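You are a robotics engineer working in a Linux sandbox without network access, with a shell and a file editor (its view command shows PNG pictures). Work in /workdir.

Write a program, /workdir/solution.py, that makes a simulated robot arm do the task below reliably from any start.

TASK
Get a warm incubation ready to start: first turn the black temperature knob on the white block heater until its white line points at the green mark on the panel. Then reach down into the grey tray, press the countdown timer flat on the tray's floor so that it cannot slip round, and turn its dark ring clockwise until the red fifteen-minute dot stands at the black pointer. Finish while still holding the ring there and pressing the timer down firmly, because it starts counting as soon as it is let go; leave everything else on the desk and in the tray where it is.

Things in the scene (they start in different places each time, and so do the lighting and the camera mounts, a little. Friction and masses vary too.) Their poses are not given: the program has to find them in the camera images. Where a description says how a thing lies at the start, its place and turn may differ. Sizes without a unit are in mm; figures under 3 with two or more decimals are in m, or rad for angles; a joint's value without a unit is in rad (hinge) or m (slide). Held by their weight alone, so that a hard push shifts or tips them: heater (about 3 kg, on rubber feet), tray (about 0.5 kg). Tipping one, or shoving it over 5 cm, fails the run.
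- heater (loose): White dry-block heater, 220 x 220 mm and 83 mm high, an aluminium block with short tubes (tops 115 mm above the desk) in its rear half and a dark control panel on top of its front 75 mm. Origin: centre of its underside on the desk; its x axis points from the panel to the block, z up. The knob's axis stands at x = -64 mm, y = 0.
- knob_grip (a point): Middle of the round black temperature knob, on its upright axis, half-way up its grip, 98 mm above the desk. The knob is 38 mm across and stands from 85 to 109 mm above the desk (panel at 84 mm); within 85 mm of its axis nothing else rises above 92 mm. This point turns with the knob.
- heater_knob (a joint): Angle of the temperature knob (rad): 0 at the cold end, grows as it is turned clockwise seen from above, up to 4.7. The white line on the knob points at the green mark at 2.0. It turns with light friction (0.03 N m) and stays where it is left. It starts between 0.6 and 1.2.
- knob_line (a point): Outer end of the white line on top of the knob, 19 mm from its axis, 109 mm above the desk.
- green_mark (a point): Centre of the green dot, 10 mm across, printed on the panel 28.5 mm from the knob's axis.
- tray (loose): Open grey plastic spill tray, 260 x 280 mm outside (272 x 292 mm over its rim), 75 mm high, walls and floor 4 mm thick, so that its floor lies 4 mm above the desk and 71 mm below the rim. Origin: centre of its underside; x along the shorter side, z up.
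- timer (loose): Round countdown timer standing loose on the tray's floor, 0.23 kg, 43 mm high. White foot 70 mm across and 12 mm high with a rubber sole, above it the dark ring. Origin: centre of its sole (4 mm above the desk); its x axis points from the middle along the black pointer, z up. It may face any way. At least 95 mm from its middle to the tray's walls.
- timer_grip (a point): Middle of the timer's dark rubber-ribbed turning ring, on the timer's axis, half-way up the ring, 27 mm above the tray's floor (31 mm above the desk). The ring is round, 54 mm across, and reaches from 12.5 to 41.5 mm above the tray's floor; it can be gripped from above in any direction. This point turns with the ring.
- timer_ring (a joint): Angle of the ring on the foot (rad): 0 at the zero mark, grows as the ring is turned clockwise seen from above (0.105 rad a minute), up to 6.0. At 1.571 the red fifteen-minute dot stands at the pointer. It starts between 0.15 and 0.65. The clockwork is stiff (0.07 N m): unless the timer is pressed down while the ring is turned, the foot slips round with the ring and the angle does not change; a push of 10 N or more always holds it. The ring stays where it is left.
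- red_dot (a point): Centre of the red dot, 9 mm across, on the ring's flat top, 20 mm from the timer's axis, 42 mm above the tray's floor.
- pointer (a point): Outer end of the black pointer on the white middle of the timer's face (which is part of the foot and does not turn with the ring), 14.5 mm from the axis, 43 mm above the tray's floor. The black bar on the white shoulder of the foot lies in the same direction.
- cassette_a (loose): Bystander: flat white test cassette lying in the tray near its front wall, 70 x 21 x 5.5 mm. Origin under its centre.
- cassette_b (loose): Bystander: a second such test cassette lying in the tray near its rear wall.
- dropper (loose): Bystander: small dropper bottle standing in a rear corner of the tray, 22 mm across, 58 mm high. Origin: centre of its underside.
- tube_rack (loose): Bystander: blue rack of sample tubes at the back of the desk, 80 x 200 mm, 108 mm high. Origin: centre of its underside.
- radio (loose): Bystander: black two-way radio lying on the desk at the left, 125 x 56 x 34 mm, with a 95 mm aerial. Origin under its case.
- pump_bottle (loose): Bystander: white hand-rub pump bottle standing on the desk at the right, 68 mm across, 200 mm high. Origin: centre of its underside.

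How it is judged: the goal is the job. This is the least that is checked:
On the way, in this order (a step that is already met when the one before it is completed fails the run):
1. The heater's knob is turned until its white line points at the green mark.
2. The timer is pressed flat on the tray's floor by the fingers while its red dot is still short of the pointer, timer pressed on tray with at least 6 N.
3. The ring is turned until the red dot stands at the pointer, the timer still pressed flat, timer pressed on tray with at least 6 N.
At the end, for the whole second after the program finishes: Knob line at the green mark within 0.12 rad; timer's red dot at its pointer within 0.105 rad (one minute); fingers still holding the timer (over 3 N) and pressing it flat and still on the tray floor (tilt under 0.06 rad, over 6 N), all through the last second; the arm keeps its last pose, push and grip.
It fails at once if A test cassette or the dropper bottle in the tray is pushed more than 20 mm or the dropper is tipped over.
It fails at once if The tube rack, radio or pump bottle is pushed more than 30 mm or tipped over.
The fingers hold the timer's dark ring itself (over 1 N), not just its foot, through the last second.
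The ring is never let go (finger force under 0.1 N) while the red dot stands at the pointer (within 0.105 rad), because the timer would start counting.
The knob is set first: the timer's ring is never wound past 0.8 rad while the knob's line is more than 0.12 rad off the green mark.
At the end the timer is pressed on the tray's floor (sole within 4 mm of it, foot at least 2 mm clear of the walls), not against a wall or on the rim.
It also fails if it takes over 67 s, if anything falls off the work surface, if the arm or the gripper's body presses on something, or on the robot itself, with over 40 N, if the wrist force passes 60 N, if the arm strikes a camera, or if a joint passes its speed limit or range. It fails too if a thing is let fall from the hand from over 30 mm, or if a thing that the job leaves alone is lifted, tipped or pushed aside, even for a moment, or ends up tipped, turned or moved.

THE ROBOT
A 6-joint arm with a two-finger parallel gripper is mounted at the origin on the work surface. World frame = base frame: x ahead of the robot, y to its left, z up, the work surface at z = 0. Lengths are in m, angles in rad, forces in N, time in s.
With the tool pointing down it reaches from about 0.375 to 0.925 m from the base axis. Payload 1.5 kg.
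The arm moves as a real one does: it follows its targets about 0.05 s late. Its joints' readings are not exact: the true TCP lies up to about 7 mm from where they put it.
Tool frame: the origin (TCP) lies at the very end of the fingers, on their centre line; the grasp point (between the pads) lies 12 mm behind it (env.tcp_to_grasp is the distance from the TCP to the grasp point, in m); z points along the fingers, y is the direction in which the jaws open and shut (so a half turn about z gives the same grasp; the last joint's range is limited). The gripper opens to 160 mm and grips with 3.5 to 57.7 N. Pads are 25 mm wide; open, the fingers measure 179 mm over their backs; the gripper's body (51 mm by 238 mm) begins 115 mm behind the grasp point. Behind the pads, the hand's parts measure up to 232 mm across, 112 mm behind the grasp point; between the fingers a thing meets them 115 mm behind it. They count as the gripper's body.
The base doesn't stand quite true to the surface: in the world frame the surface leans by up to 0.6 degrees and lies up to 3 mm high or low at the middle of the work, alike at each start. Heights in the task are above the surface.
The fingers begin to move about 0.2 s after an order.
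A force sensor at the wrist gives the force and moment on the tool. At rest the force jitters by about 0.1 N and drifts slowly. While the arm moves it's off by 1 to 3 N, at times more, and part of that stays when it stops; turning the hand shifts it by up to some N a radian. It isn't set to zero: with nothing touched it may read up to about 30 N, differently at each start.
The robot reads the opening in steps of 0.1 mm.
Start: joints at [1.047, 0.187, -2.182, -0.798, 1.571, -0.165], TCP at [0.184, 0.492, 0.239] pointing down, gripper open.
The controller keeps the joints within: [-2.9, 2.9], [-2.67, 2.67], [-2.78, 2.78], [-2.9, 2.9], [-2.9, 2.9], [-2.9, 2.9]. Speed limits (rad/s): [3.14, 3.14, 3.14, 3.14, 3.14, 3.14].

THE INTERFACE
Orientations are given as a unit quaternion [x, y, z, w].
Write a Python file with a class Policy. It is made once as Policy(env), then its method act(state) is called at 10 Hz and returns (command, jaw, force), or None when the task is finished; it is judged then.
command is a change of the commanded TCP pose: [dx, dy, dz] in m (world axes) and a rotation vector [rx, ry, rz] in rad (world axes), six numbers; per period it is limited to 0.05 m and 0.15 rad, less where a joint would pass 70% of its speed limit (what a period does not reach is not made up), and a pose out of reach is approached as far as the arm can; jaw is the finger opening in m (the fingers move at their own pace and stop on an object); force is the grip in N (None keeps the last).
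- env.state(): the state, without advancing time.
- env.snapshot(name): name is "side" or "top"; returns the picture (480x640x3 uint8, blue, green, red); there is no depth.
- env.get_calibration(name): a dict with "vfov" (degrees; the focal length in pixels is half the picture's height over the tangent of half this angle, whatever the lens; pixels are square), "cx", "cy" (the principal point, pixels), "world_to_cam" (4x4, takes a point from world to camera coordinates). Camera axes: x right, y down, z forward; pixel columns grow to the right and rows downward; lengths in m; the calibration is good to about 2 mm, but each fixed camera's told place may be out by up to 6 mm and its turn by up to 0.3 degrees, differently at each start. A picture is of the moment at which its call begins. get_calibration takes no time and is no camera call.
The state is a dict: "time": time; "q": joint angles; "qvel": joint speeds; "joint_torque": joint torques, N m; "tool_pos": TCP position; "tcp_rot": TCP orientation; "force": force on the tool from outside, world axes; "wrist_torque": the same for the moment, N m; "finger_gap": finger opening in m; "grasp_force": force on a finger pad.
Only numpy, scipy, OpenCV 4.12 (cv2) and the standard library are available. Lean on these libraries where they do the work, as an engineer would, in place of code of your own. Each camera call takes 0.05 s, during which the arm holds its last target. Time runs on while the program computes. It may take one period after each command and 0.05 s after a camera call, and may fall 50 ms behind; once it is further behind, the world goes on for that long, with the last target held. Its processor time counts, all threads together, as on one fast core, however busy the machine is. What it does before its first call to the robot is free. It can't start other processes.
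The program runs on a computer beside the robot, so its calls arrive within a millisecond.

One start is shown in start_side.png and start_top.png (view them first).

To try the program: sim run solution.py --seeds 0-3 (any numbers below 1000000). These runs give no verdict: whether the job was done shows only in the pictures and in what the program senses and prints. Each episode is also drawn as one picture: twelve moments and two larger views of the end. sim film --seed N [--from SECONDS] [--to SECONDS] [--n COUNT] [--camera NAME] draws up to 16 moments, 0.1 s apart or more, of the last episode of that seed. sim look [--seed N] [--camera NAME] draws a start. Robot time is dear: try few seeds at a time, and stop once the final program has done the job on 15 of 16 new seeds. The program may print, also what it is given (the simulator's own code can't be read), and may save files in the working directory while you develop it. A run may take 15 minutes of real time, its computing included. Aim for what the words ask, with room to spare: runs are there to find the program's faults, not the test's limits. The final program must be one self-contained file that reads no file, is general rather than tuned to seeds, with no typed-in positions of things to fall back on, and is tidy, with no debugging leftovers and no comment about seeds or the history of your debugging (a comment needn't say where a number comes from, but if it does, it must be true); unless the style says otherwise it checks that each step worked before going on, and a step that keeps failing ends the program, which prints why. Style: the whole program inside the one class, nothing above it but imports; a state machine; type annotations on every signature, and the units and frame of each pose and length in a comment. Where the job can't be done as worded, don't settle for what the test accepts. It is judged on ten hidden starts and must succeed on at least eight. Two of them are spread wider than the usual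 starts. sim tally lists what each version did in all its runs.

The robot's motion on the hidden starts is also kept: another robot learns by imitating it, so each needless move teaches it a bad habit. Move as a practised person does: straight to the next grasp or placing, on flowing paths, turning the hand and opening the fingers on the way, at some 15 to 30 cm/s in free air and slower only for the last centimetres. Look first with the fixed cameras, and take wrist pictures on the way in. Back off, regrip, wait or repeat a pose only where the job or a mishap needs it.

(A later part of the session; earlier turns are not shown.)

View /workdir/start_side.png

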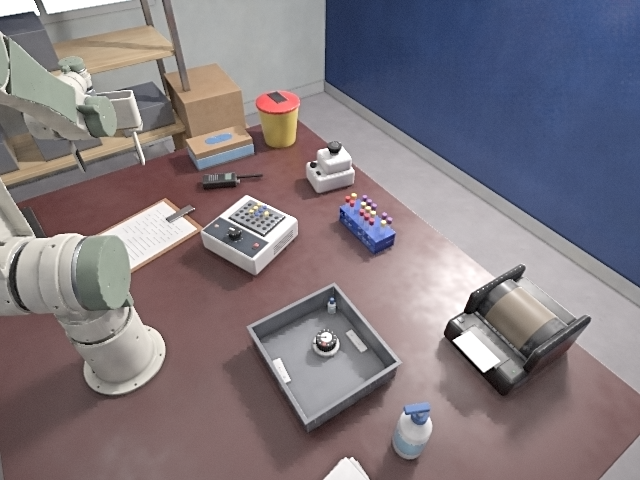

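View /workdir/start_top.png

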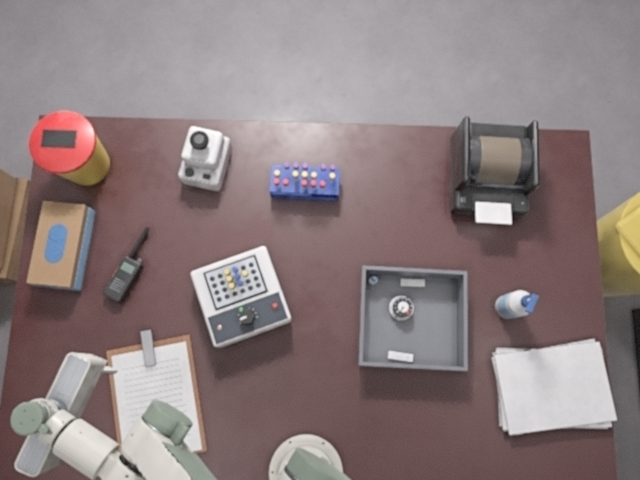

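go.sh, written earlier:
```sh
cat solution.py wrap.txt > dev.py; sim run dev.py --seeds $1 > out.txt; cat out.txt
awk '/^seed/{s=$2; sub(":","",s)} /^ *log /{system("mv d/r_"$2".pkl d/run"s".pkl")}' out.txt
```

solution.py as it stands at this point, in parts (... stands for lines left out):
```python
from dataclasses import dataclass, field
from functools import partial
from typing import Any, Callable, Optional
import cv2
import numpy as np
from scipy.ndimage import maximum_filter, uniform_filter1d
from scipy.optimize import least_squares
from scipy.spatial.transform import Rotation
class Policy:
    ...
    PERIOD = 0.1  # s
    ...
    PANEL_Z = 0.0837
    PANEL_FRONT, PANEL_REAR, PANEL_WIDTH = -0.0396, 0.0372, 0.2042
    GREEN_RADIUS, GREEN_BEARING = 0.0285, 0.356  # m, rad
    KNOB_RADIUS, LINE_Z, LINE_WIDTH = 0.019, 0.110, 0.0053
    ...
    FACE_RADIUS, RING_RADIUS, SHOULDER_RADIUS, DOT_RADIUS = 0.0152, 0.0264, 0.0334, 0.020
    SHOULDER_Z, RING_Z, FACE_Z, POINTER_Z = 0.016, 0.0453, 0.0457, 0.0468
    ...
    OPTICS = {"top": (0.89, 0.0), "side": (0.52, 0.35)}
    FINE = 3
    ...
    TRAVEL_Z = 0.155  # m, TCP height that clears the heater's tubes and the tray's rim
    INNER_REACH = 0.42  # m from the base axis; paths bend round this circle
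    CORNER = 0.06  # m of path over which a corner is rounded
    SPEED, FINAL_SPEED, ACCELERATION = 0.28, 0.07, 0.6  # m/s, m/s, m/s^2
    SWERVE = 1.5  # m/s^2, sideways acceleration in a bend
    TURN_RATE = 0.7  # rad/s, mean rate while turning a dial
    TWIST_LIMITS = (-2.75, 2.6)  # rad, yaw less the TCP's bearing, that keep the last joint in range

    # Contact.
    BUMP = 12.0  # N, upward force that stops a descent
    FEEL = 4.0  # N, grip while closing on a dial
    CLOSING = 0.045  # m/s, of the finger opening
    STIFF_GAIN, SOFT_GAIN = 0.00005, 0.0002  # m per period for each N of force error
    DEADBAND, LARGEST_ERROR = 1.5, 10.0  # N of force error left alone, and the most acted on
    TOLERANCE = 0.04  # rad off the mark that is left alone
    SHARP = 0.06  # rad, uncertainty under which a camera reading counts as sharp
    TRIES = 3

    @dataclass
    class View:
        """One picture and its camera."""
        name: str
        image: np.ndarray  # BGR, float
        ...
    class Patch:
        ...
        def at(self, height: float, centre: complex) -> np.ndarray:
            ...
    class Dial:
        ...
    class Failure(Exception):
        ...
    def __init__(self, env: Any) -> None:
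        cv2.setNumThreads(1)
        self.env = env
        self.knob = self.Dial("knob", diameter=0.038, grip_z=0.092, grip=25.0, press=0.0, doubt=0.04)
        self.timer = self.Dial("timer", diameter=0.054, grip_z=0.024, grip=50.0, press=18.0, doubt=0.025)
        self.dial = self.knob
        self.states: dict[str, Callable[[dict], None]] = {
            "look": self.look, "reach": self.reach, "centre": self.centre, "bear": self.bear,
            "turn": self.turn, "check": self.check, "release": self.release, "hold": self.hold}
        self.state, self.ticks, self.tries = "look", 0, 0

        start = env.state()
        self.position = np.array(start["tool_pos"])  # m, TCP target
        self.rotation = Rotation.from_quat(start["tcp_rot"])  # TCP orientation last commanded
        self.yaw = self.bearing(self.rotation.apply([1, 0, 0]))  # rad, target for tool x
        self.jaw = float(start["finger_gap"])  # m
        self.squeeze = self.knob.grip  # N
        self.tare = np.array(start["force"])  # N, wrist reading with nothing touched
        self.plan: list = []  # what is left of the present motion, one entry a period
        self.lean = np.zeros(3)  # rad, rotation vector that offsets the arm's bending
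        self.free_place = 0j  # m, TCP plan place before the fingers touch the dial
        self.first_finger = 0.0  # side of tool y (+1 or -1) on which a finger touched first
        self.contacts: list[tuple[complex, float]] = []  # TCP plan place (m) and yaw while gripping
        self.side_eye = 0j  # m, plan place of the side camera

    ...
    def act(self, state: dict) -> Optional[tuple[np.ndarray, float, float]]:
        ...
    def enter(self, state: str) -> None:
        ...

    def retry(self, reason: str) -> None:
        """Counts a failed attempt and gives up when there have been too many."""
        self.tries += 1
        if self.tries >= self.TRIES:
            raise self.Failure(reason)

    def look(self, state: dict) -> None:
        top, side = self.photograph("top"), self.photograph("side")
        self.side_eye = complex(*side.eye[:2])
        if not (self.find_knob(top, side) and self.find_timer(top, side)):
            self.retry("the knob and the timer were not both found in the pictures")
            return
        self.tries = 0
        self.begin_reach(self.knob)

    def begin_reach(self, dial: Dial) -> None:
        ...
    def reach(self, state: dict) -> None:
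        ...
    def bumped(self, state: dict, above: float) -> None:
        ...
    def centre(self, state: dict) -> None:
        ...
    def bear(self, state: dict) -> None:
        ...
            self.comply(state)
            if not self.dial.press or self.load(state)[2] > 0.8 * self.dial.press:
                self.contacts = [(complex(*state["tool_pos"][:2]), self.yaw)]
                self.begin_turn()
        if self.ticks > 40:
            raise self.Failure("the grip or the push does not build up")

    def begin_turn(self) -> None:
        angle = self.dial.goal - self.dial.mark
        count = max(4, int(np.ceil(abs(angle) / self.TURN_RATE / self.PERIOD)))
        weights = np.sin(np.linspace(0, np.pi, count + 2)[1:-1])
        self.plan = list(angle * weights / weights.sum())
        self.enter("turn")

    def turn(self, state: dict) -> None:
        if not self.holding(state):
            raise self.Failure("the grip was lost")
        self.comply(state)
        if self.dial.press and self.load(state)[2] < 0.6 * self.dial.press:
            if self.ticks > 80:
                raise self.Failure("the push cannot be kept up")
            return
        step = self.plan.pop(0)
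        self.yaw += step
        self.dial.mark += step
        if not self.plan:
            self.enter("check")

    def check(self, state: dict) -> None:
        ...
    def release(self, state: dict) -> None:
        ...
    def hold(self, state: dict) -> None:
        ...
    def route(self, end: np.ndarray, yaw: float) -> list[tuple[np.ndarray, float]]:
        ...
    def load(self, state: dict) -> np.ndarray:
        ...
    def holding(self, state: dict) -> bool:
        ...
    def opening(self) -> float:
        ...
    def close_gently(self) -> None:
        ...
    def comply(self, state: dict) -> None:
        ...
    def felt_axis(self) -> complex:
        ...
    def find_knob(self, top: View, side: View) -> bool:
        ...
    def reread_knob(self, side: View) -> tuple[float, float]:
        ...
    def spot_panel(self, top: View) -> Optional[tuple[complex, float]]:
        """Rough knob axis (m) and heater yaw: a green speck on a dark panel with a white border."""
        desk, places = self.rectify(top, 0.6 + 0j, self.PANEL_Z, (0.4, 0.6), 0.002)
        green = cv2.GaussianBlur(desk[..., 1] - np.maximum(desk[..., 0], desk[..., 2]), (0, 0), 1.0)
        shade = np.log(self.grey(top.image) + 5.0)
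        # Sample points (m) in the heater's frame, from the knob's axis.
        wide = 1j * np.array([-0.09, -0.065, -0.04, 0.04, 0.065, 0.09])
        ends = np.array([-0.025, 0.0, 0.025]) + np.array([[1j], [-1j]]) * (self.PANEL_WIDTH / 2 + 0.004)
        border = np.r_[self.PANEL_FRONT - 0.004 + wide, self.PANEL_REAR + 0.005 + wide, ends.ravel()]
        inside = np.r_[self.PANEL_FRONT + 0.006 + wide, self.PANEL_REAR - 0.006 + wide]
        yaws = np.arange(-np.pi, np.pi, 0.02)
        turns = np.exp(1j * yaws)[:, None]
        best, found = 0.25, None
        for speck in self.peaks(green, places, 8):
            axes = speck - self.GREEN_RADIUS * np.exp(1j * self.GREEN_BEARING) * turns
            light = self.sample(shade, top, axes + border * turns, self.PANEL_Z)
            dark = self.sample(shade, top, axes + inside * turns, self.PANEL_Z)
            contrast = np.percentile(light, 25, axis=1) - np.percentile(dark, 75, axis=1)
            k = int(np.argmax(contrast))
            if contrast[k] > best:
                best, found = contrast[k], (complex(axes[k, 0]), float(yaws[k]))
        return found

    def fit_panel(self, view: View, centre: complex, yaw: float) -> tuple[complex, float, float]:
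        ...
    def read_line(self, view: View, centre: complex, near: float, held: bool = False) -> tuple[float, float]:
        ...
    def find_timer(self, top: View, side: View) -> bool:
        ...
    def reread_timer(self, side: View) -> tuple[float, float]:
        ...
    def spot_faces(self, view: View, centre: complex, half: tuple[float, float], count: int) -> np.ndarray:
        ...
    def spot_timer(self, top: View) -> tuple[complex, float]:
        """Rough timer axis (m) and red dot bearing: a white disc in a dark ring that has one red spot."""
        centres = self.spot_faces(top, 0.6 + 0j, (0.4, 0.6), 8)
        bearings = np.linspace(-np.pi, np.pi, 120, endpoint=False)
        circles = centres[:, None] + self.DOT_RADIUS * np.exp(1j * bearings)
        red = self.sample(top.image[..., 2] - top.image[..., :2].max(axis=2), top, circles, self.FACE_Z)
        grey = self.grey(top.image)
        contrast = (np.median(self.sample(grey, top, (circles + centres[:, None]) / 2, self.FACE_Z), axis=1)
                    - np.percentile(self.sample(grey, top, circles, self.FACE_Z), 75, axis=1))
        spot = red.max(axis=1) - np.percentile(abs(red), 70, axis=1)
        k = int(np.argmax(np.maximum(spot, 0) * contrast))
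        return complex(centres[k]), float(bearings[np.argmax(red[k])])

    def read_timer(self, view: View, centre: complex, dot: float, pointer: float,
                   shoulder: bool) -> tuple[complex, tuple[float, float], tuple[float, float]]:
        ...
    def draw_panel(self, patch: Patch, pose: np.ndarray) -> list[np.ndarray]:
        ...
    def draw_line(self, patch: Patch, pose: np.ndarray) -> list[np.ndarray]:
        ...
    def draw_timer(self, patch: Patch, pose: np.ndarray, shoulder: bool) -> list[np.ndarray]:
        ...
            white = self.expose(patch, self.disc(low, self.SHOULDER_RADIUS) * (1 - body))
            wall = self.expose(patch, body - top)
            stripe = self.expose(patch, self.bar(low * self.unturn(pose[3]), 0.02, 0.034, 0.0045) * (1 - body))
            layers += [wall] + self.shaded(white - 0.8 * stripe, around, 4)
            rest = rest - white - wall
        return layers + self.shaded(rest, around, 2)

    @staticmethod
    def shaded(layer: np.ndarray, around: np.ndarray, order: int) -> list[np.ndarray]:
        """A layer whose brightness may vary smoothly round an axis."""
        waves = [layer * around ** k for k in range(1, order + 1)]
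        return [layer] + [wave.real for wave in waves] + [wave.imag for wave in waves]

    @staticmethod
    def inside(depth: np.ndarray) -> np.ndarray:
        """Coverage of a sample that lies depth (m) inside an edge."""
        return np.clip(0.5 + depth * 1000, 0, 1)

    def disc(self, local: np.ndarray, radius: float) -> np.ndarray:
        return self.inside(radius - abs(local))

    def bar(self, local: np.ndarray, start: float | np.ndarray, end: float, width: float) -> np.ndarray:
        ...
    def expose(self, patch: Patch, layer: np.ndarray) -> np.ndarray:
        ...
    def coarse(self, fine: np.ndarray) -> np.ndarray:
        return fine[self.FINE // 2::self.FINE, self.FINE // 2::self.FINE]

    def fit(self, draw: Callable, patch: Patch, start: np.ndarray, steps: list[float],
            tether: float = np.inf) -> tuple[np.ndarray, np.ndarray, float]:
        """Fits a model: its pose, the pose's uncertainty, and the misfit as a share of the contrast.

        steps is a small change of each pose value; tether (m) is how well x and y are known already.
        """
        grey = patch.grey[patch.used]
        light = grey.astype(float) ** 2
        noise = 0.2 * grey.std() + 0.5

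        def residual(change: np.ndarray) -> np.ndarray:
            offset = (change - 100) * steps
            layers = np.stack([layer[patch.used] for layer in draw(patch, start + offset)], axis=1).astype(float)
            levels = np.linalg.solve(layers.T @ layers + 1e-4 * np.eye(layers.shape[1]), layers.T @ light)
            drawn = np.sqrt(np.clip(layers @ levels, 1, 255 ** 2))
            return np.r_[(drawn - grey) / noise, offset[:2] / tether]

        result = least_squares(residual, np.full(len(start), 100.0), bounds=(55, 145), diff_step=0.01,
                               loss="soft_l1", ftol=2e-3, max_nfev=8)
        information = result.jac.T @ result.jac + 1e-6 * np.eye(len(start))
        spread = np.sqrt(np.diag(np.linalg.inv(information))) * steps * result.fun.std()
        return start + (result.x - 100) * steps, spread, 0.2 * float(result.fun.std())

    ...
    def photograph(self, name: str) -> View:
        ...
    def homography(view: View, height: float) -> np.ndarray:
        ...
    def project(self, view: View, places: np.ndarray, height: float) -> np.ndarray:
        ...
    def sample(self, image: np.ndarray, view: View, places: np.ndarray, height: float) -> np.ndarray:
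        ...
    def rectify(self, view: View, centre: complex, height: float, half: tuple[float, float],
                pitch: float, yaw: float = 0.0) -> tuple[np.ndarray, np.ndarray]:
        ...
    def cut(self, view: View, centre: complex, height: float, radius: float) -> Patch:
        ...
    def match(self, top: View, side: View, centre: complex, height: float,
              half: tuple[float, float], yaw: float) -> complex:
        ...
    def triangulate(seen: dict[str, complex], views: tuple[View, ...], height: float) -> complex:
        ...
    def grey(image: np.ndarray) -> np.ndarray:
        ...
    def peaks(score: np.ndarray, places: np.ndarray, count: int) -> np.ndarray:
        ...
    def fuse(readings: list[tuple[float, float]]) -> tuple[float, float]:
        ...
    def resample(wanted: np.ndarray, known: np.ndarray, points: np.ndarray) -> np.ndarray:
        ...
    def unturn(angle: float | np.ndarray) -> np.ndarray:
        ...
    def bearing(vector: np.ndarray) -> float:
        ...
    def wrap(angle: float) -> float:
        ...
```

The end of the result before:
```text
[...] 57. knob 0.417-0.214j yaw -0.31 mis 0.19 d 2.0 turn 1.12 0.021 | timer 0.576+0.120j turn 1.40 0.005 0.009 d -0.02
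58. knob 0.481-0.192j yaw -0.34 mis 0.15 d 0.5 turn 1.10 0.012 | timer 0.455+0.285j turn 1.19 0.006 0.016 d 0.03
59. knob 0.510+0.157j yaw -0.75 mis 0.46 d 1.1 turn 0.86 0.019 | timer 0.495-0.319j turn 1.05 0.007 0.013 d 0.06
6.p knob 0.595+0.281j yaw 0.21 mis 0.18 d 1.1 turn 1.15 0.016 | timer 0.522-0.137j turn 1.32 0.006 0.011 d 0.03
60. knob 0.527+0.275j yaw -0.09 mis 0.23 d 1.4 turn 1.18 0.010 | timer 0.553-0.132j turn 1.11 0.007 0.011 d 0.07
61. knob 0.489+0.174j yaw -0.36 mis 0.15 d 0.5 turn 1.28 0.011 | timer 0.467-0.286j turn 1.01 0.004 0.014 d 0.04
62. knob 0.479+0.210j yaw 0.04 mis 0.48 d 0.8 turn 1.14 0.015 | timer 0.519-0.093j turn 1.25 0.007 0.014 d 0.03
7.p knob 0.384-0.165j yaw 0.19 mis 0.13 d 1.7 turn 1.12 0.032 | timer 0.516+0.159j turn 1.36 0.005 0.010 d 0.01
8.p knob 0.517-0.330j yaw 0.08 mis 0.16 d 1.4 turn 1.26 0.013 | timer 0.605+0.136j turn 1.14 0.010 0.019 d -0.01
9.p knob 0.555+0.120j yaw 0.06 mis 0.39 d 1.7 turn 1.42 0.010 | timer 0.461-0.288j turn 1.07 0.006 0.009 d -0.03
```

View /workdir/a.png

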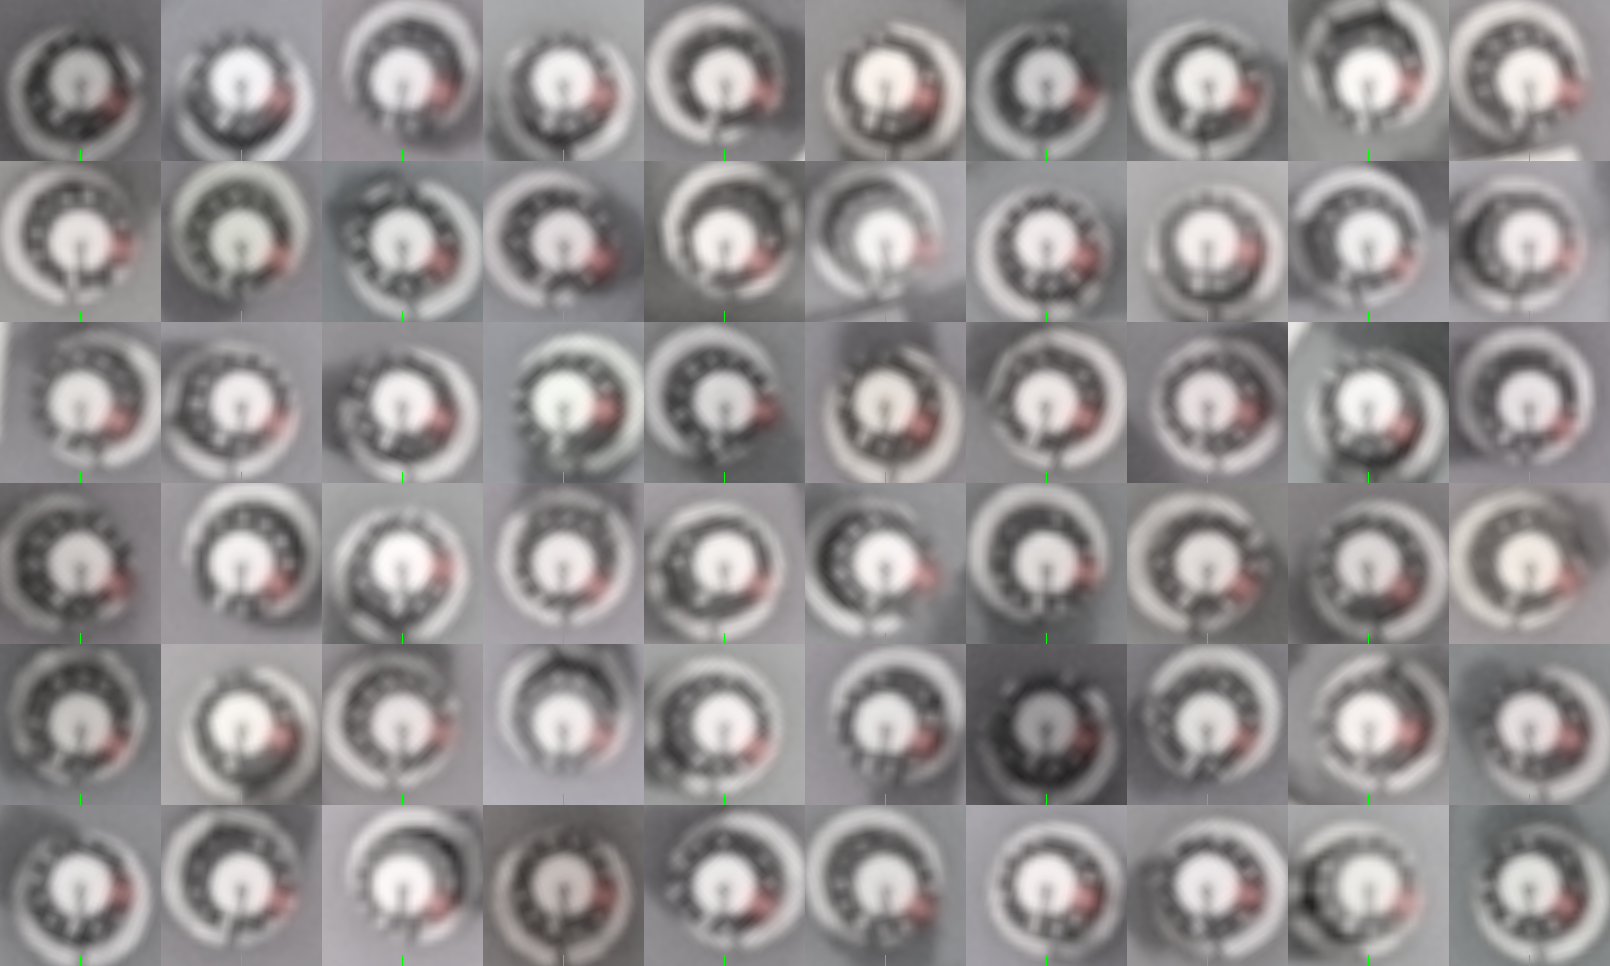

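```bash
cd /workdir; python3 - <<'E'
s=open('solution.py').read()
def rep(a,b):
    global s
    assert a in s,a
    s=s.replace(a,b)
rep("self.peaks(green, places, 8)","self.peaks(green, places, 14)")
rep("self.spot_faces(top, 0.6 + 0j, (0.4, 0.6), 8)","self.spot_faces(top, *self.DESK, 14)")
rep("self.rectify(top, 0.6 + 0j, self.PANEL_Z, (0.4, 0.6), 0.002)","self.rectify(top, self.DESK[0], self.PANEL_Z, self.DESK[1], 0.002)")
rep("    FINE = 3\n","    FINE = 3\n    DESK = (0.6 + 0j, (0.4, 0.6))  # m, middle and half sizes of the area searched: all that is in reach ahead\n")
rep('''self.yaw = self.bearing(self.rotation.apply([1, 0, 0]))  # rad, target for tool x''','''self.yaw = float(self.rotation.as_euler("xyz")[2])  # rad, target bearing of tool x''')
s=s[:s.index("\n    @staticmethod\n    def bearing")]
rep('''    def begin_turn(self) -> None:
''','''    def begin_turn(self) -> None:
        """Plans the yaw steps (rad) that bring the mark to its goal, easing in and out."""
''')
rep('''    def turn(self, state: dict) -> None:
''','''    def turn(self, state: dict) -> None:
        """Turns the hand about the dial's axis, pausing if the push on the timer has sagged."""
''')
rep('''    def look(self, state: dict) -> None:
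''','''    def look(self, state: dict) -> None:
        """Finds both dials and how far each is to be turned, before the arm hides them."""
''')
rep('''        steps is a small change of each pose value; tether (m) is how well x and y are known already.
''','''        steps is a small change of each pose value; tether (m) is how well x and y are known already.
        The solver counts in steps, 100 being the start, and stays within 45 steps of it.
        Layers add as light, which is about the square of the grey value.
''')
rep("        cv2.setNumThreads(1)\n        self.env = env\n","        cv2.setNumThreads(1)\n        self.env = env\n")
rep('''        self.states: dict''','''        self.states: dict''')
rep('''self.state, self.ticks, self.tries = "look", 0, 0''','''self.state, self.ticks, self.tries = "look", 0, 0  # ticks: periods spent in this state''')
rep("    TOLERANCE = 0.04 ","\n    # Checks.\n    TOLERANCE = 0.04 ")
open('solution.py','w').write(s)
E
sed -i 's/^AUDIT=AWAY=PROBE=True/AUDIT=AWAY=True;PROBE=False/' wrap.txt; sed -n 1,345p solution.py; awk 'length>120' solution.py; md5sum solution.py; bash go.sh 200-207 | grep -v -E "drawn|printed|log |Knob set|max.q6"
```

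```text
from dataclasses import dataclass, field
from functools import partial
from typing import Any, Callable, Optional

import cv2
import numpy as np
from scipy.ndimage import maximum_filter, uniform_filter1d
from scipy.optimize import least_squares
from scipy.spatial.transform import Rotation


class Policy:
    """Sets the heater's knob, then presses the timer down and winds it to fifteen minutes.

    Units are m, rad, N and s. Poses are in the world frame unless a comment says otherwise.
    A place in plan view is the complex number x + iy; a bearing or a yaw is measured from
    world x, anticlockwise seen from above. Heights are above the desk.

    Both dials go through the same states:
        look -> reach -> centre -> bear -> turn -> check -> release    (knob)
             -> reach -> centre -> bear -> turn -> check -> hold -> done    (timer)
    """

    PERIOD = 0.1  # s

    # Heater. Lengths in m, in the heater's frame with the origin moved to the knob's axis.
    PANEL_Z = 0.0837
    PANEL_FRONT, PANEL_REAR, PANEL_WIDTH = -0.0396, 0.0372, 0.2042
    GREEN_RADIUS, GREEN_BEARING = 0.0285, 0.356  # m, rad
    KNOB_RADIUS, LINE_Z, LINE_WIDTH = 0.019, 0.110, 0.0053

    # Timer. Radii from its axis and heights above the desk, in m.
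    FACE_RADIUS, RING_RADIUS, SHOULDER_RADIUS, DOT_RADIUS = 0.0152, 0.0264, 0.0334, 0.020
    SHOULDER_Z, RING_Z, FACE_Z, POINTER_Z = 0.016, 0.0453, 0.0457, 0.0468

    # Cameras: blur (pixels) and sharpening of each, and model samples per pixel side.
    OPTICS = {"top": (0.89, 0.0), "side": (0.52, 0.35)}
    FINE = 3
    DESK = (0.6 + 0j, (0.4, 0.6))  # m, middle and half sizes of the area searched: all that is in reach ahead

    # Motion.
    TRAVEL_Z = 0.155  # m, TCP height that clears the heater's tubes and the tray's rim
    INNER_REACH = 0.42  # m from the base axis; paths bend round this circle
    CORNER = 0.06  # m of path over which a corner is rounded
    SPEED, FINAL_SPEED, ACCELERATION = 0.28, 0.07, 0.6  # m/s, m/s, m/s^2
    SWERVE = 1.5  # m/s^2, sideways acceleration in a bend
    TURN_RATE = 0.7  # rad/s, mean rate while turning a dial
    TWIST_LIMITS = (-2.75, 2.6)  # rad, yaw less the TCP's bearing, that keep the last joint in range

    # Contact.
    BUMP = 12.0  # N, upward force that stops a descent
    FEEL = 4.0  # N, grip while closing on a dial
    CLOSING = 0.045  # m/s, of the finger opening
    STIFF_GAIN, SOFT_GAIN = 0.00005, 0.0002  # m per period for each N of force error
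    DEADBAND, LARGEST_ERROR = 1.5, 10.0  # N of force error left alone, and the most acted on

    # Checks.
    TOLERANCE = 0.04  # rad off the mark that is left alone
    SHARP = 0.06  # rad, uncertainty under which a camera reading counts as sharp
    TRIES = 3

    @dataclass
    class View:
        """One picture and its camera."""
        name: str
        image: np.ndarray  # BGR, float
        projection: np.ndarray  # 3x4, world (m) to pixels
        eye: np.ndarray  # m, camera centre, world

    @dataclass
    class Patch:
        """Part of a picture with the line of sight of each of its fine samples."""
        camera: str
        grey: np.ndarray
        origin: np.ndarray  # m, plan place where each line of sight meets z = 0
        slope: np.ndarray  # its plan shift per m of height
        used: Optional[np.ndarray] = None  # the pixels that count in a fit

        def at(self, height: float, centre: complex) -> np.ndarray:
            """Plan places (m) of the fine samples on a level plane, relative to centre."""
            return self.origin - np.complex64(centre) + self.slope * np.float32(height)

    @dataclass
    class Dial:
        """Something to be gripped from above and turned clockwise."""
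        name: str
        diameter: float  # m
        grip_z: float  # m, TCP height while gripping
        grip: float  # N
        press: float  # N, downward while turning
        doubt: float  # rad, how far off a turn made by dead reckoning may well end
        centre: complex = 0j  # m, plan place of its axis
        seen: dict[str, complex] = field(default_factory=dict)  # m, the same by each camera
        mark: float = 0.0  # rad, bearing of the line or dot that turns
        goal: float = 0.0  # rad, bearing that it is to reach

    class Failure(Exception):
        """A step that cannot be completed."""

    def __init__(self, env: Any) -> None:
        cv2.setNumThreads(1)
        self.env = env
        self.knob = self.Dial("knob", diameter=0.038, grip_z=0.092, grip=25.0, press=0.0, doubt=0.04)
        self.timer = self.Dial("timer", diameter=0.054, grip_z=0.024, grip=50.0, press=18.0, doubt=0.025)
        self.dial = self.knob
        self.states: dict[str, Callable[[dict], None]] = {
            "look": self.look, "reach": self.reach, "centre": self.centre, "bear": self.bear,
            "turn": self.turn, "check": self.check, "release": self.release, "hold": self.hold}
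        self.state, self.ticks, self.tries = "look", 0, 0  # ticks: periods spent in this state

        start = env.state()
        self.position = np.array(start["tool_pos"])  # m, TCP target
        self.rotation = Rotation.from_quat(start["tcp_rot"])  # TCP orientation last commanded
        self.yaw = float(self.rotation.as_euler("xyz")[2])  # rad, target bearing of tool x
        self.jaw = float(start["finger_gap"])  # m
        self.squeeze = self.knob.grip  # N
        self.tare = np.array(start["force"])  # N, wrist reading with nothing touched
        self.plan: list = []  # what is left of the present motion, one entry a period
        self.lean = np.zeros(3)  # rad, rotation vector that offsets the arm's bending
        self.free_place = 0j  # m, TCP plan place before the fingers touch the dial
        self.first_finger = 0.0  # side of tool y (+1 or -1) on which a finger touched first
        self.contacts: list[tuple[complex, float]] = []  # TCP plan place (m) and yaw while gripping
        self.side_eye = 0j  # m, plan place of the side camera

    # ------------------------------------------------------------------ state machine

    def act(self, state: dict) -> Optional[tuple[np.ndarray, float, float]]:
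        before = self.position.copy()
        self.ticks += 1
        try:
            self.states[self.state](state)
        except self.Failure as failure:
            print(f"Stopped in state '{self.state}' at the {self.dial.name}: {failure}")
            return None
        if self.state == "done":
            print("Knob set; timer wound to fifteen minutes and held down.")
            return None
        target = Rotation.from_rotvec(self.lean) * Rotation.from_euler("xz", [np.pi, self.yaw])
        command = np.r_[self.position - before, (target * self.rotation.inv()).as_rotvec()]
        self.rotation = target
        return command, self.jaw, self.squeeze

    def enter(self, state: str) -> None:
        self.state, self.ticks = state, 0

    def retry(self, reason: str) -> None:
        """Counts a failed attempt and gives up when there have been too many."""
        self.tries += 1
        if self.tries >= self.TRIES:
            raise self.Failure(reason)

    def look(self, state: dict) -> None:
        """Finds both dials and how far each is to be turned, before the arm hides them."""
        top, side = self.photograph("top"), self.photograph("side")
        self.side_eye = complex(*side.eye[:2])
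        if not (self.find_knob(top, side) and self.find_timer(top, side)):
            self.retry("the knob and the timer were not both found in the pictures")
            return
        self.tries = 0
        self.begin_reach(self.knob)

    def begin_reach(self, dial: Dial) -> None:
        """Plans the way to a dial, such that the turn ends with the side camera looking between the fingers."""
        self.dial, self.lean = dial, np.zeros(3)
        turn = dial.mark - dial.goal
        yaws = np.angle(dial.centre - self.side_eye) + turn + np.pi * np.arange(-2, 3)
        twist = yaws - np.angle(dial.centre)
        yaws = yaws[(twist < self.TWIST_LIMITS[1]) & (twist - turn > self.TWIST_LIMITS[0])]
        yaw = yaws[np.argmin(abs(yaws - self.yaw))]
        self.plan = self.route(np.array([dial.centre.real, dial.centre.imag, dial.grip_z]), yaw)
        self.enter("reach")

    def reach(self, state: dict) -> None:
        """Travels to the dial, setting the fingers on the way, and comes down round it."""
        above = state["tool_pos"][2] - self.dial.grip_z  # m
        if above > 0.035 or len(self.plan) > 10:
            self.tare = np.array(state["force"])
        elif self.load(state)[2] > self.BUMP:
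            self.bumped(state, above)
            return
        if self.position[2] > self.knob.grip_z + 0.03:
            self.jaw = self.opening()
        self.position, self.yaw = self.plan.pop(0)
        if len(self.plan) < 2:
            self.close_gently()
        if not self.plan:
            self.enter("centre")

    def bumped(self, state: dict, above: float) -> None:
        """The fingertips met something, above (m) over the planned height: the dial's base, or else its top."""
        if above < 0.009:
            self.position[2] = state["tool_pos"][2] + 0.003
            self.enter("centre")
        else:
            self.retry("the fingers keep landing on top of it")
            self.jaw = self.opening()
            self.begin_reach(self.dial)

    def centre(self, state: dict) -> None:
        """Closes the fingers lightly; the hand gives way to the one that touches first."""
        gap = state["finger_gap"]
        self.close_gently()
        if self.ticks <= 2 and state["grasp_force"] < 0.1:
            self.tare = np.array(state["force"])
            self.free_place = complex(*state["tool_pos"][:2])
        across = np.array([-np.sin(self.yaw), np.cos(self.yaw), 0.0])
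        push = self.load(state) @ across
        if gap < self.dial.diameter - 0.005 or self.ticks > 40:
            raise self.Failure("the fingers did not close on it")
        if gap < self.dial.diameter + 0.001:
            if self.dial is self.knob:
                # A lone finger rolls the knob by as much as it has moved along its own pad.
                along = ((complex(*state["tool_pos"][:2]) - self.free_place) * np.exp(-1j * self.yaw)).real
                self.knob.mark -= self.first_finger * along / self.KNOB_RADIUS
            self.jaw, self.squeeze = 0.0, self.dial.grip
            self.enter("bear")
        elif abs(push) > 0.5 * self.FEEL and state["grasp_force"] > 0.2 * self.FEEL:
            self.first_finger = float(np.sign(push))
            step = min(0.003, (gap - self.dial.diameter) / 4 + 0.0003)  # m
            self.position = self.position + across * self.first_finger * step

    def bear(self, state: dict) -> None:
        """Waits for the full grip and, on the timer, builds up the downward push."""
        if self.holding(state):
            self.comply(state)
            if not self.dial.press or self.load(state)[2] > 0.8 * self.dial.press:
                self.contacts = [(complex(*state["tool_pos"][:2]), self.yaw)]
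                self.begin_turn()
        if self.ticks > 40:
            raise self.Failure("the grip or the push does not build up")

    def begin_turn(self) -> None:
        """Plans the yaw steps (rad) that bring the mark to its goal, easing in and out."""
        angle = self.dial.goal - self.dial.mark
        count = max(4, int(np.ceil(abs(angle) / self.TURN_RATE / self.PERIOD)))
        weights = np.sin(np.linspace(0, np.pi, count + 2)[1:-1])
        self.plan = list(angle * weights / weights.sum())
        self.enter("turn")

    def turn(self, state: dict) -> None:
        """Turns the hand about the dial's axis, pausing if the push on the timer has sagged."""
        if not self.holding(state):
            raise self.Failure("the grip was lost")
        self.comply(state)
        if self.dial.press and self.load(state)[2] < 0.6 * self.dial.press:
            if self.ticks > 80:
                raise self.Failure("the push cannot be kept up")
            return
        step = self.plan.pop(0)
        self.yaw += step
        self.dial.mark += step
        if not self.plan:
            self.enter("check")

    def check(self, state: dict) -> None:
        """Reads the dial between the fingers; turns on if it is off, else moves to what comes next."""
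        self.comply(state)
        if self.ticks < 3:
            return
        side = self.photograph("side")
        reading, spread = self.reread_knob(side) if self.dial is self.knob else self.reread_timer(side)
        # A sharp reading far off the mark means that something slipped. Any other is weighed
        # against the turn just made, which should have left no error.
        slipped = spread < self.SHARP and abs(reading) > 3 * np.hypot(spread, self.dial.doubt)
        error = reading if slipped else self.fuse([(reading, spread), (0.0, self.dial.doubt)])[0]
        self.dial.mark = self.dial.goal + error
        if abs(error) > self.TOLERANCE:
            self.retry(f"it is still {error:.2f} rad off its mark")
            self.begin_turn()
        elif self.dial is self.knob:
            self.contacts.append((complex(*state["tool_pos"][:2]), self.yaw))
            self.jaw = self.opening()
            self.enter("release")
        else:
            self.enter("hold")

    def release(self, state: dict) -> None:
        """Lets go of the knob. Where it was felt to be corrects where the timer was seen to be."""
        if state["finger_gap"] > self.dial.diameter + 0.006:
            self.timer.centre += 0.85 * (self.felt_axis() - self.knob.centre)
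            self.tries = 0
            self.begin_reach(self.timer)
        elif self.ticks > 20:
            raise self.Failure("the fingers did not open")

    def hold(self, state: dict) -> None:
        """Finishes as soon as grip and push are as they should stay."""
        if self.holding(state) and self.load(state)[2] > 0.8 * self.dial.press:
            self.enter("done")
        elif self.ticks > 20:
            raise self.Failure("it is not held down firmly")
        else:
            self.comply(state)

    # ------------------------------------------------------------------ motion and touch

    def route(self, end: np.ndarray, yaw: float) -> list[tuple[np.ndarray, float]]:
        """TCP places (m) and yaws, one a period: up if need be, across, and down to end."""
        start = self.position
        across = np.linspace([*start[:2], max(start[2], self.TRAVEL_Z)], [*end[:2], self.TRAVEL_Z], 200)
        radius = np.hypot(across[:, 0], across[:, 1])
        inner = min(self.INNER_REACH, radius[0], radius[-1])
        across[:, :2] *= np.maximum(1.0, inner / radius)[:, None]
        corners = np.vstack([start, across, end])
        along = np.r_[0, np.cumsum(np.linalg.norm(np.diff(corners, axis=0), axis=1))]
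        spacing = 0.001  # m
        marks = np.arange(-self.CORNER / 2, along[-1] + self.CORNER / 2 + spacing, spacing)
        path = uniform_filter1d(self.resample(marks, along, corners), int(self.CORNER / spacing) | 1,
                                axis=0, mode="nearest")
        moves = np.diff(path, axis=0)
        steps = np.linalg.norm(moves, axis=1) + 1e-9
        done = np.cumsum(steps) - steps / 2
        left = steps.sum() - done
        curvature = np.linalg.norm(np.gradient(moves / steps[:, None], axis=0), axis=1) / steps
        # Squared speed: capped in the open, in bends and at both ends, then held to the acceleration.
        cap = np.minimum.reduce([
            np.where(left < 0.025, self.FINAL_SPEED, self.SPEED) ** 2, self.SWERVE / (curvature + 1e-6),
            2 * self.ACCELERATION * done, self.ACCELERATION * left])
        ramp = 2 * self.ACCELERATION * done
        cap = np.minimum.accumulate(cap - ramp) + ramp
        cap = np.minimum.accumulate((cap + ramp)[::-1])[::-1] - ramp
        times = np.r_[0, np.cumsum(steps / np.sqrt(np.maximum(cap, 1e-6)))]
        ticks = np.linspace(0, times[-1], int(np.ceil(times[-1] / self.PERIOD)) + 1)[1:]
        turned = np.clip(ticks / (times[-1] - 0.4), 0, 1)
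        yaws = self.yaw + (yaw - self.yaw) * (1 - np.cos(np.pi * turned)) / 2
        return list(zip(self.resample(ticks, times, path), yaws))

    def load(self, state: dict) -> np.ndarray:
        """Contact force on the tool (N, world)."""
        return np.asarray(state["force"]) - self.tare

    def holding(self, state: dict) -> bool:
        return (abs(state["finger_gap"] - self.dial.diameter) < 0.005
                and state["grasp_force"] > 0.5 * self.dial.grip)

    def opening(self) -> float:
        """Finger opening (m) for coming down round the dial; wider after a failed attempt."""
        return self.dial.diameter + 0.038 + 0.012 * self.tries

    def close_gently(self) -> None:
        """One small, light step of the fingers: at their own pace they would knock the dial round."""
        self.jaw, self.squeeze = max(0.0, self.jaw - self.CLOSING * self.PERIOD), self.FEEL

    def comply(self, state: dict) -> None:
        """Steers towards the dial's downward push with no level force, and keeps the hand upright."""
0d23424578222468dec6c21ae2f4c31b  solution.py
seed 200: ran (21.3 s, 0.9 s of it while the program computed)
  peaks (forces smoothed over 0.04 s; joint_speed as a share of its limit): {'wrist_N': 23.39, 'joint_speed': 0.37}
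    roll 0.000 yaw -0.93
    reread knob [-0.055  0.035]
    felt-seen mm (-2.1+2.7j) {'top': (0.3+8.6j), 'side': (-6.2-5.4j)}
    reread timer [-0.057  0.06 ]
    done at 14.925
    felt-seen mm (1.2-1.9j) {'top': (2.9+5.1j), 'side': (-6.4-10.1j)}
    hold push [17.4 17.6] tilt [-0.001  0.   ]
    true final force [ 1.7 -0.2 17.6]
    AUDIT top heater moved -0j knob err -0.021+-0.017 | timer moved (0.9+1.8j) err -0.010+-0.014 dot -0.043 ptr -0.044
    AUDIT side heater moved 0j knob err 0.011+-0.018 | timer moved (0.7+1.4j) err -0.058+-0.046 dot -0.017 ptr 0.029
seed 201: ran (20.51 s, 0.31 s of it while the program computed)
  peaks (forces smoothed over 0.04 s; joint_speed as a share of its limit): {'wrist_N': 20.26, 'joint_speed': 0.33}
    roll 0.030 yaw 1.97
    reread knob [0.021 0.01 ]
    felt-seen mm (-6.6-1.9j) {'top': (-3.7-0.3j), 'side': (-10.4-4.5j)}
    reread timer [0.016 0.05 ]
    done at 14.1
    felt-seen mm (2.1-1.8j) {'top': (-0.4-1.3j), 'side': (-8.1-8.4j)}
    hold push [17.9 18.1] tilt [ 0.001 -0.001]
    true final force [ 1.1 -0.3 18.1]
    AUDIT top heater moved 0j knob err -0.014+-0.018 | timer moved (3.1+2.4j) err 0.028+-0.009 dot -0.024 ptr -0.048
    AUDIT side heater moved (-0-0j) knob err 0.001+-0.019 | timer moved (3.2+2.1j) err 0.126+-0.062 dot -0.017 ptr -0.140
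seed 202: ran (21.56 s, 0.61 s of it while the program computed)
  peaks (forces smoothed over 0.04 s; joint_speed as a share of its limit): {'wrist_N': 22.52, 'joint_speed': 0.37}
    roll -0.033 yaw -1.04
    reread knob [0.085 0.011]
    reread knob [-0.021  0.017]
    felt-seen mm (-6.7+1.4j) {'top': (-6.1+5.7j), 'side': (-8.1-4.1j)}
    reread timer [0.134 0.059]
    done at 15.225
    felt-seen mm (2.9+0.1j) {'top': (-1.8+5.1j), 'side': (-5.4-5.8j)}
    hold push [17.5 17.7] tilt [0. 0.]
    true final force [ 1.7 -0.1 18. ]
    AUDIT top heater moved (-0.1-0j) knob err -0.013+-0.026 | timer moved (2.9+5.3j) err 0.044+-0.018 dot -0.069 ptr -0.085
    AUDIT side heater moved -0j knob err -0.017+-0.028 | timer moved (2.9+5j) err -0.042+-0.073 dot -0.078 ptr -0.007
seed 203: ran (21.68 s, 0.38 s of it while the program computed)
  peaks (forces smoothed over 0.04 s; joint_speed as a share of its limit): {'wrist_N': 21.72, 'joint_speed': 0.39}
    roll 0.027 yaw 1.91
    reread knob [-0.032  0.019]
    felt-seen mm (-5.1-2.4j) {'top': (-3.4-5.9j), 'side': (-6.2+1.2j)}
    reread timer [0.016 0.048]
    done at 15.3667
    felt-seen mm (2.5-2.7j) {'top': (2.3-7j), 'side': (-5.6-2j)}
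    hold push [18.1 18.3] tilt [-0.001 -0.   ]
    true final force [ 1.3  0.6 18.3]
    AUDIT top heater moved (-0.1+0j) knob err -0.029+-0.030 | timer moved (3.2+4.6j) err 0.071+-0.035 dot -0.029 ptr -0.095
    AUDIT side heater moved (-0+0j) knob err -0.000+-0.019 | timer moved (3+4.4j) err -0.037+-0.049 dot -0.030 ptr 0.012
seed 204: ran (20.32 s, 0.33 s of it while the program computed)
  peaks (forces smoothed over 0.04 s; joint_speed as a share of its limit): {'wrist_N': 20.3, 'joint_speed': 0.32}
    roll 0.028 yaw 1.79
    reread knob [0.029 0.014]
    felt-seen mm (-5.8+5.8j) {'top': (-7.7+8.2j), 'side': (-4.1+3.2j)}
    reread timer [-0.012  0.05 ]
    done at 13.95
    felt-seen mm (0.3-0.4j) {'top': (-6.3+6.6j), 'side': (-3.4+1.5j)}
    hold push [16.5 16.6] tilt [ 0.001 -0.001]
    true final force [-0.2  0.4 16.6]
    AUDIT top heater moved -0j knob err 0.035+-0.018 | timer moved (1.3+3j) err -0.051+-0.009 dot -0.028 ptr 0.019
    AUDIT side heater moved 0j knob err 0.028+-0.021 | timer moved (1.5+3j) err -0.107+-0.080 dot -0.062 ptr 0.042
seed 205: ran (20.27 s, 0.27 s of it while the program computed)
  peaks (forces smoothed over 0.04 s; joint_speed as a share of its limit): {'wrist_N': 19.77, 'joint_speed': 0.32}
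    roll 0.030 yaw 1.73
    reread knob [-0.021  0.016]
    felt-seen mm (-5.6-1.9j) {'top': (-5.7-1.5j), 'side': (-5.7-2.4j)}
    reread timer [0.01  0.067]
    done at 13.925
    felt-seen mm (3.5-0.9j) {'top': (-1.4-1.8j), 'side': (-1.6-4j)}
    hold push [19.3 19.7] tilt [ 0.001 -0.001]
    true final force [-0.1 -0.7 19.5]
    AUDIT top heater moved (-0-0j) knob err -0.048+-0.029 | timer moved (4.2+3.7j) err 0.011+-0.009 dot -0.015 ptr -0.023
    AUDIT side heater moved 0j knob err -0.058+-0.015 | timer moved (3.9+3.1j) err 0.081+-0.072 dot 0.003 ptr -0.076
seed 206: ran (21.0 s, 0.45 s of it while the program computed)
  peaks (forces smoothed over 0.04 s; joint_speed as a share of its limit): {'wrist_N': 20.08, 'joint_speed': 0.33}
    roll -0.026 yaw 2.03
    reread knob [0.06  0.012]
    reread knob [-0.005  0.012]
    felt-seen mm (-5.2+1.6j) {'top': (-3.7+1.3j), 'side': (-6.7+1.7j)}
    reread timer [-0.017  0.046]
    done at 14.55
    felt-seen mm (2.4-1j) {'top': (1.2-0.2j), 'side': (-5.7+0.1j)}
    hold push [19.4 19.8] tilt [ 0.002 -0.002]
    true final force [-0.4 -1.7 20.3]
    AUDIT top heater moved (-0.1-0.1j) knob err 0.032+-0.023 | timer moved (2.3+0.8j) err -0.007+-0.019 dot -0.041 ptr -0.039
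    AUDIT side heater moved (-0.1-0.1j) knob err 0.075+-0.037 | timer moved (2.4+0.1j) err -0.116+-0.205 dot -0.080 ptr 0.031
seed 207: ran (20.82 s, 0.82 s of it while the program computed)
  peaks (forces smoothed over 0.04 s; joint_speed as a share of its limit): {'wrist_N': 23.51, 'joint_speed': 0.39}
    roll 0.000 yaw 1.97
    reread knob [0.009 0.017]
    felt-seen mm (0.4+0.8j) {'top': (2.1+3.5j), 'side': (-2.1-2.9j)}
    reread timer [0.006 0.054]
    done at 14.5083
    felt-seen mm (3.3-2.1j) {'top': (4.8+0.6j), 'side': (1.6-5.3j)}
    hold push [17.  17.2] tilt [ 0.001 -0.002]
    true final force [ 1.6  0.2 17.6]
    AUDIT top heater moved -0j knob err -0.005+-0.011 | timer moved (2.4+2.4j) err 0.003+-0.011 dot -0.022 ptr -0.024
    AUDIT side heater moved (-0-0j) knob err -0.001+-0.020 | timer moved (2.3+2.6j) err -0.010+-0.053 dot -0.018 ptr -0.006
8 run
```

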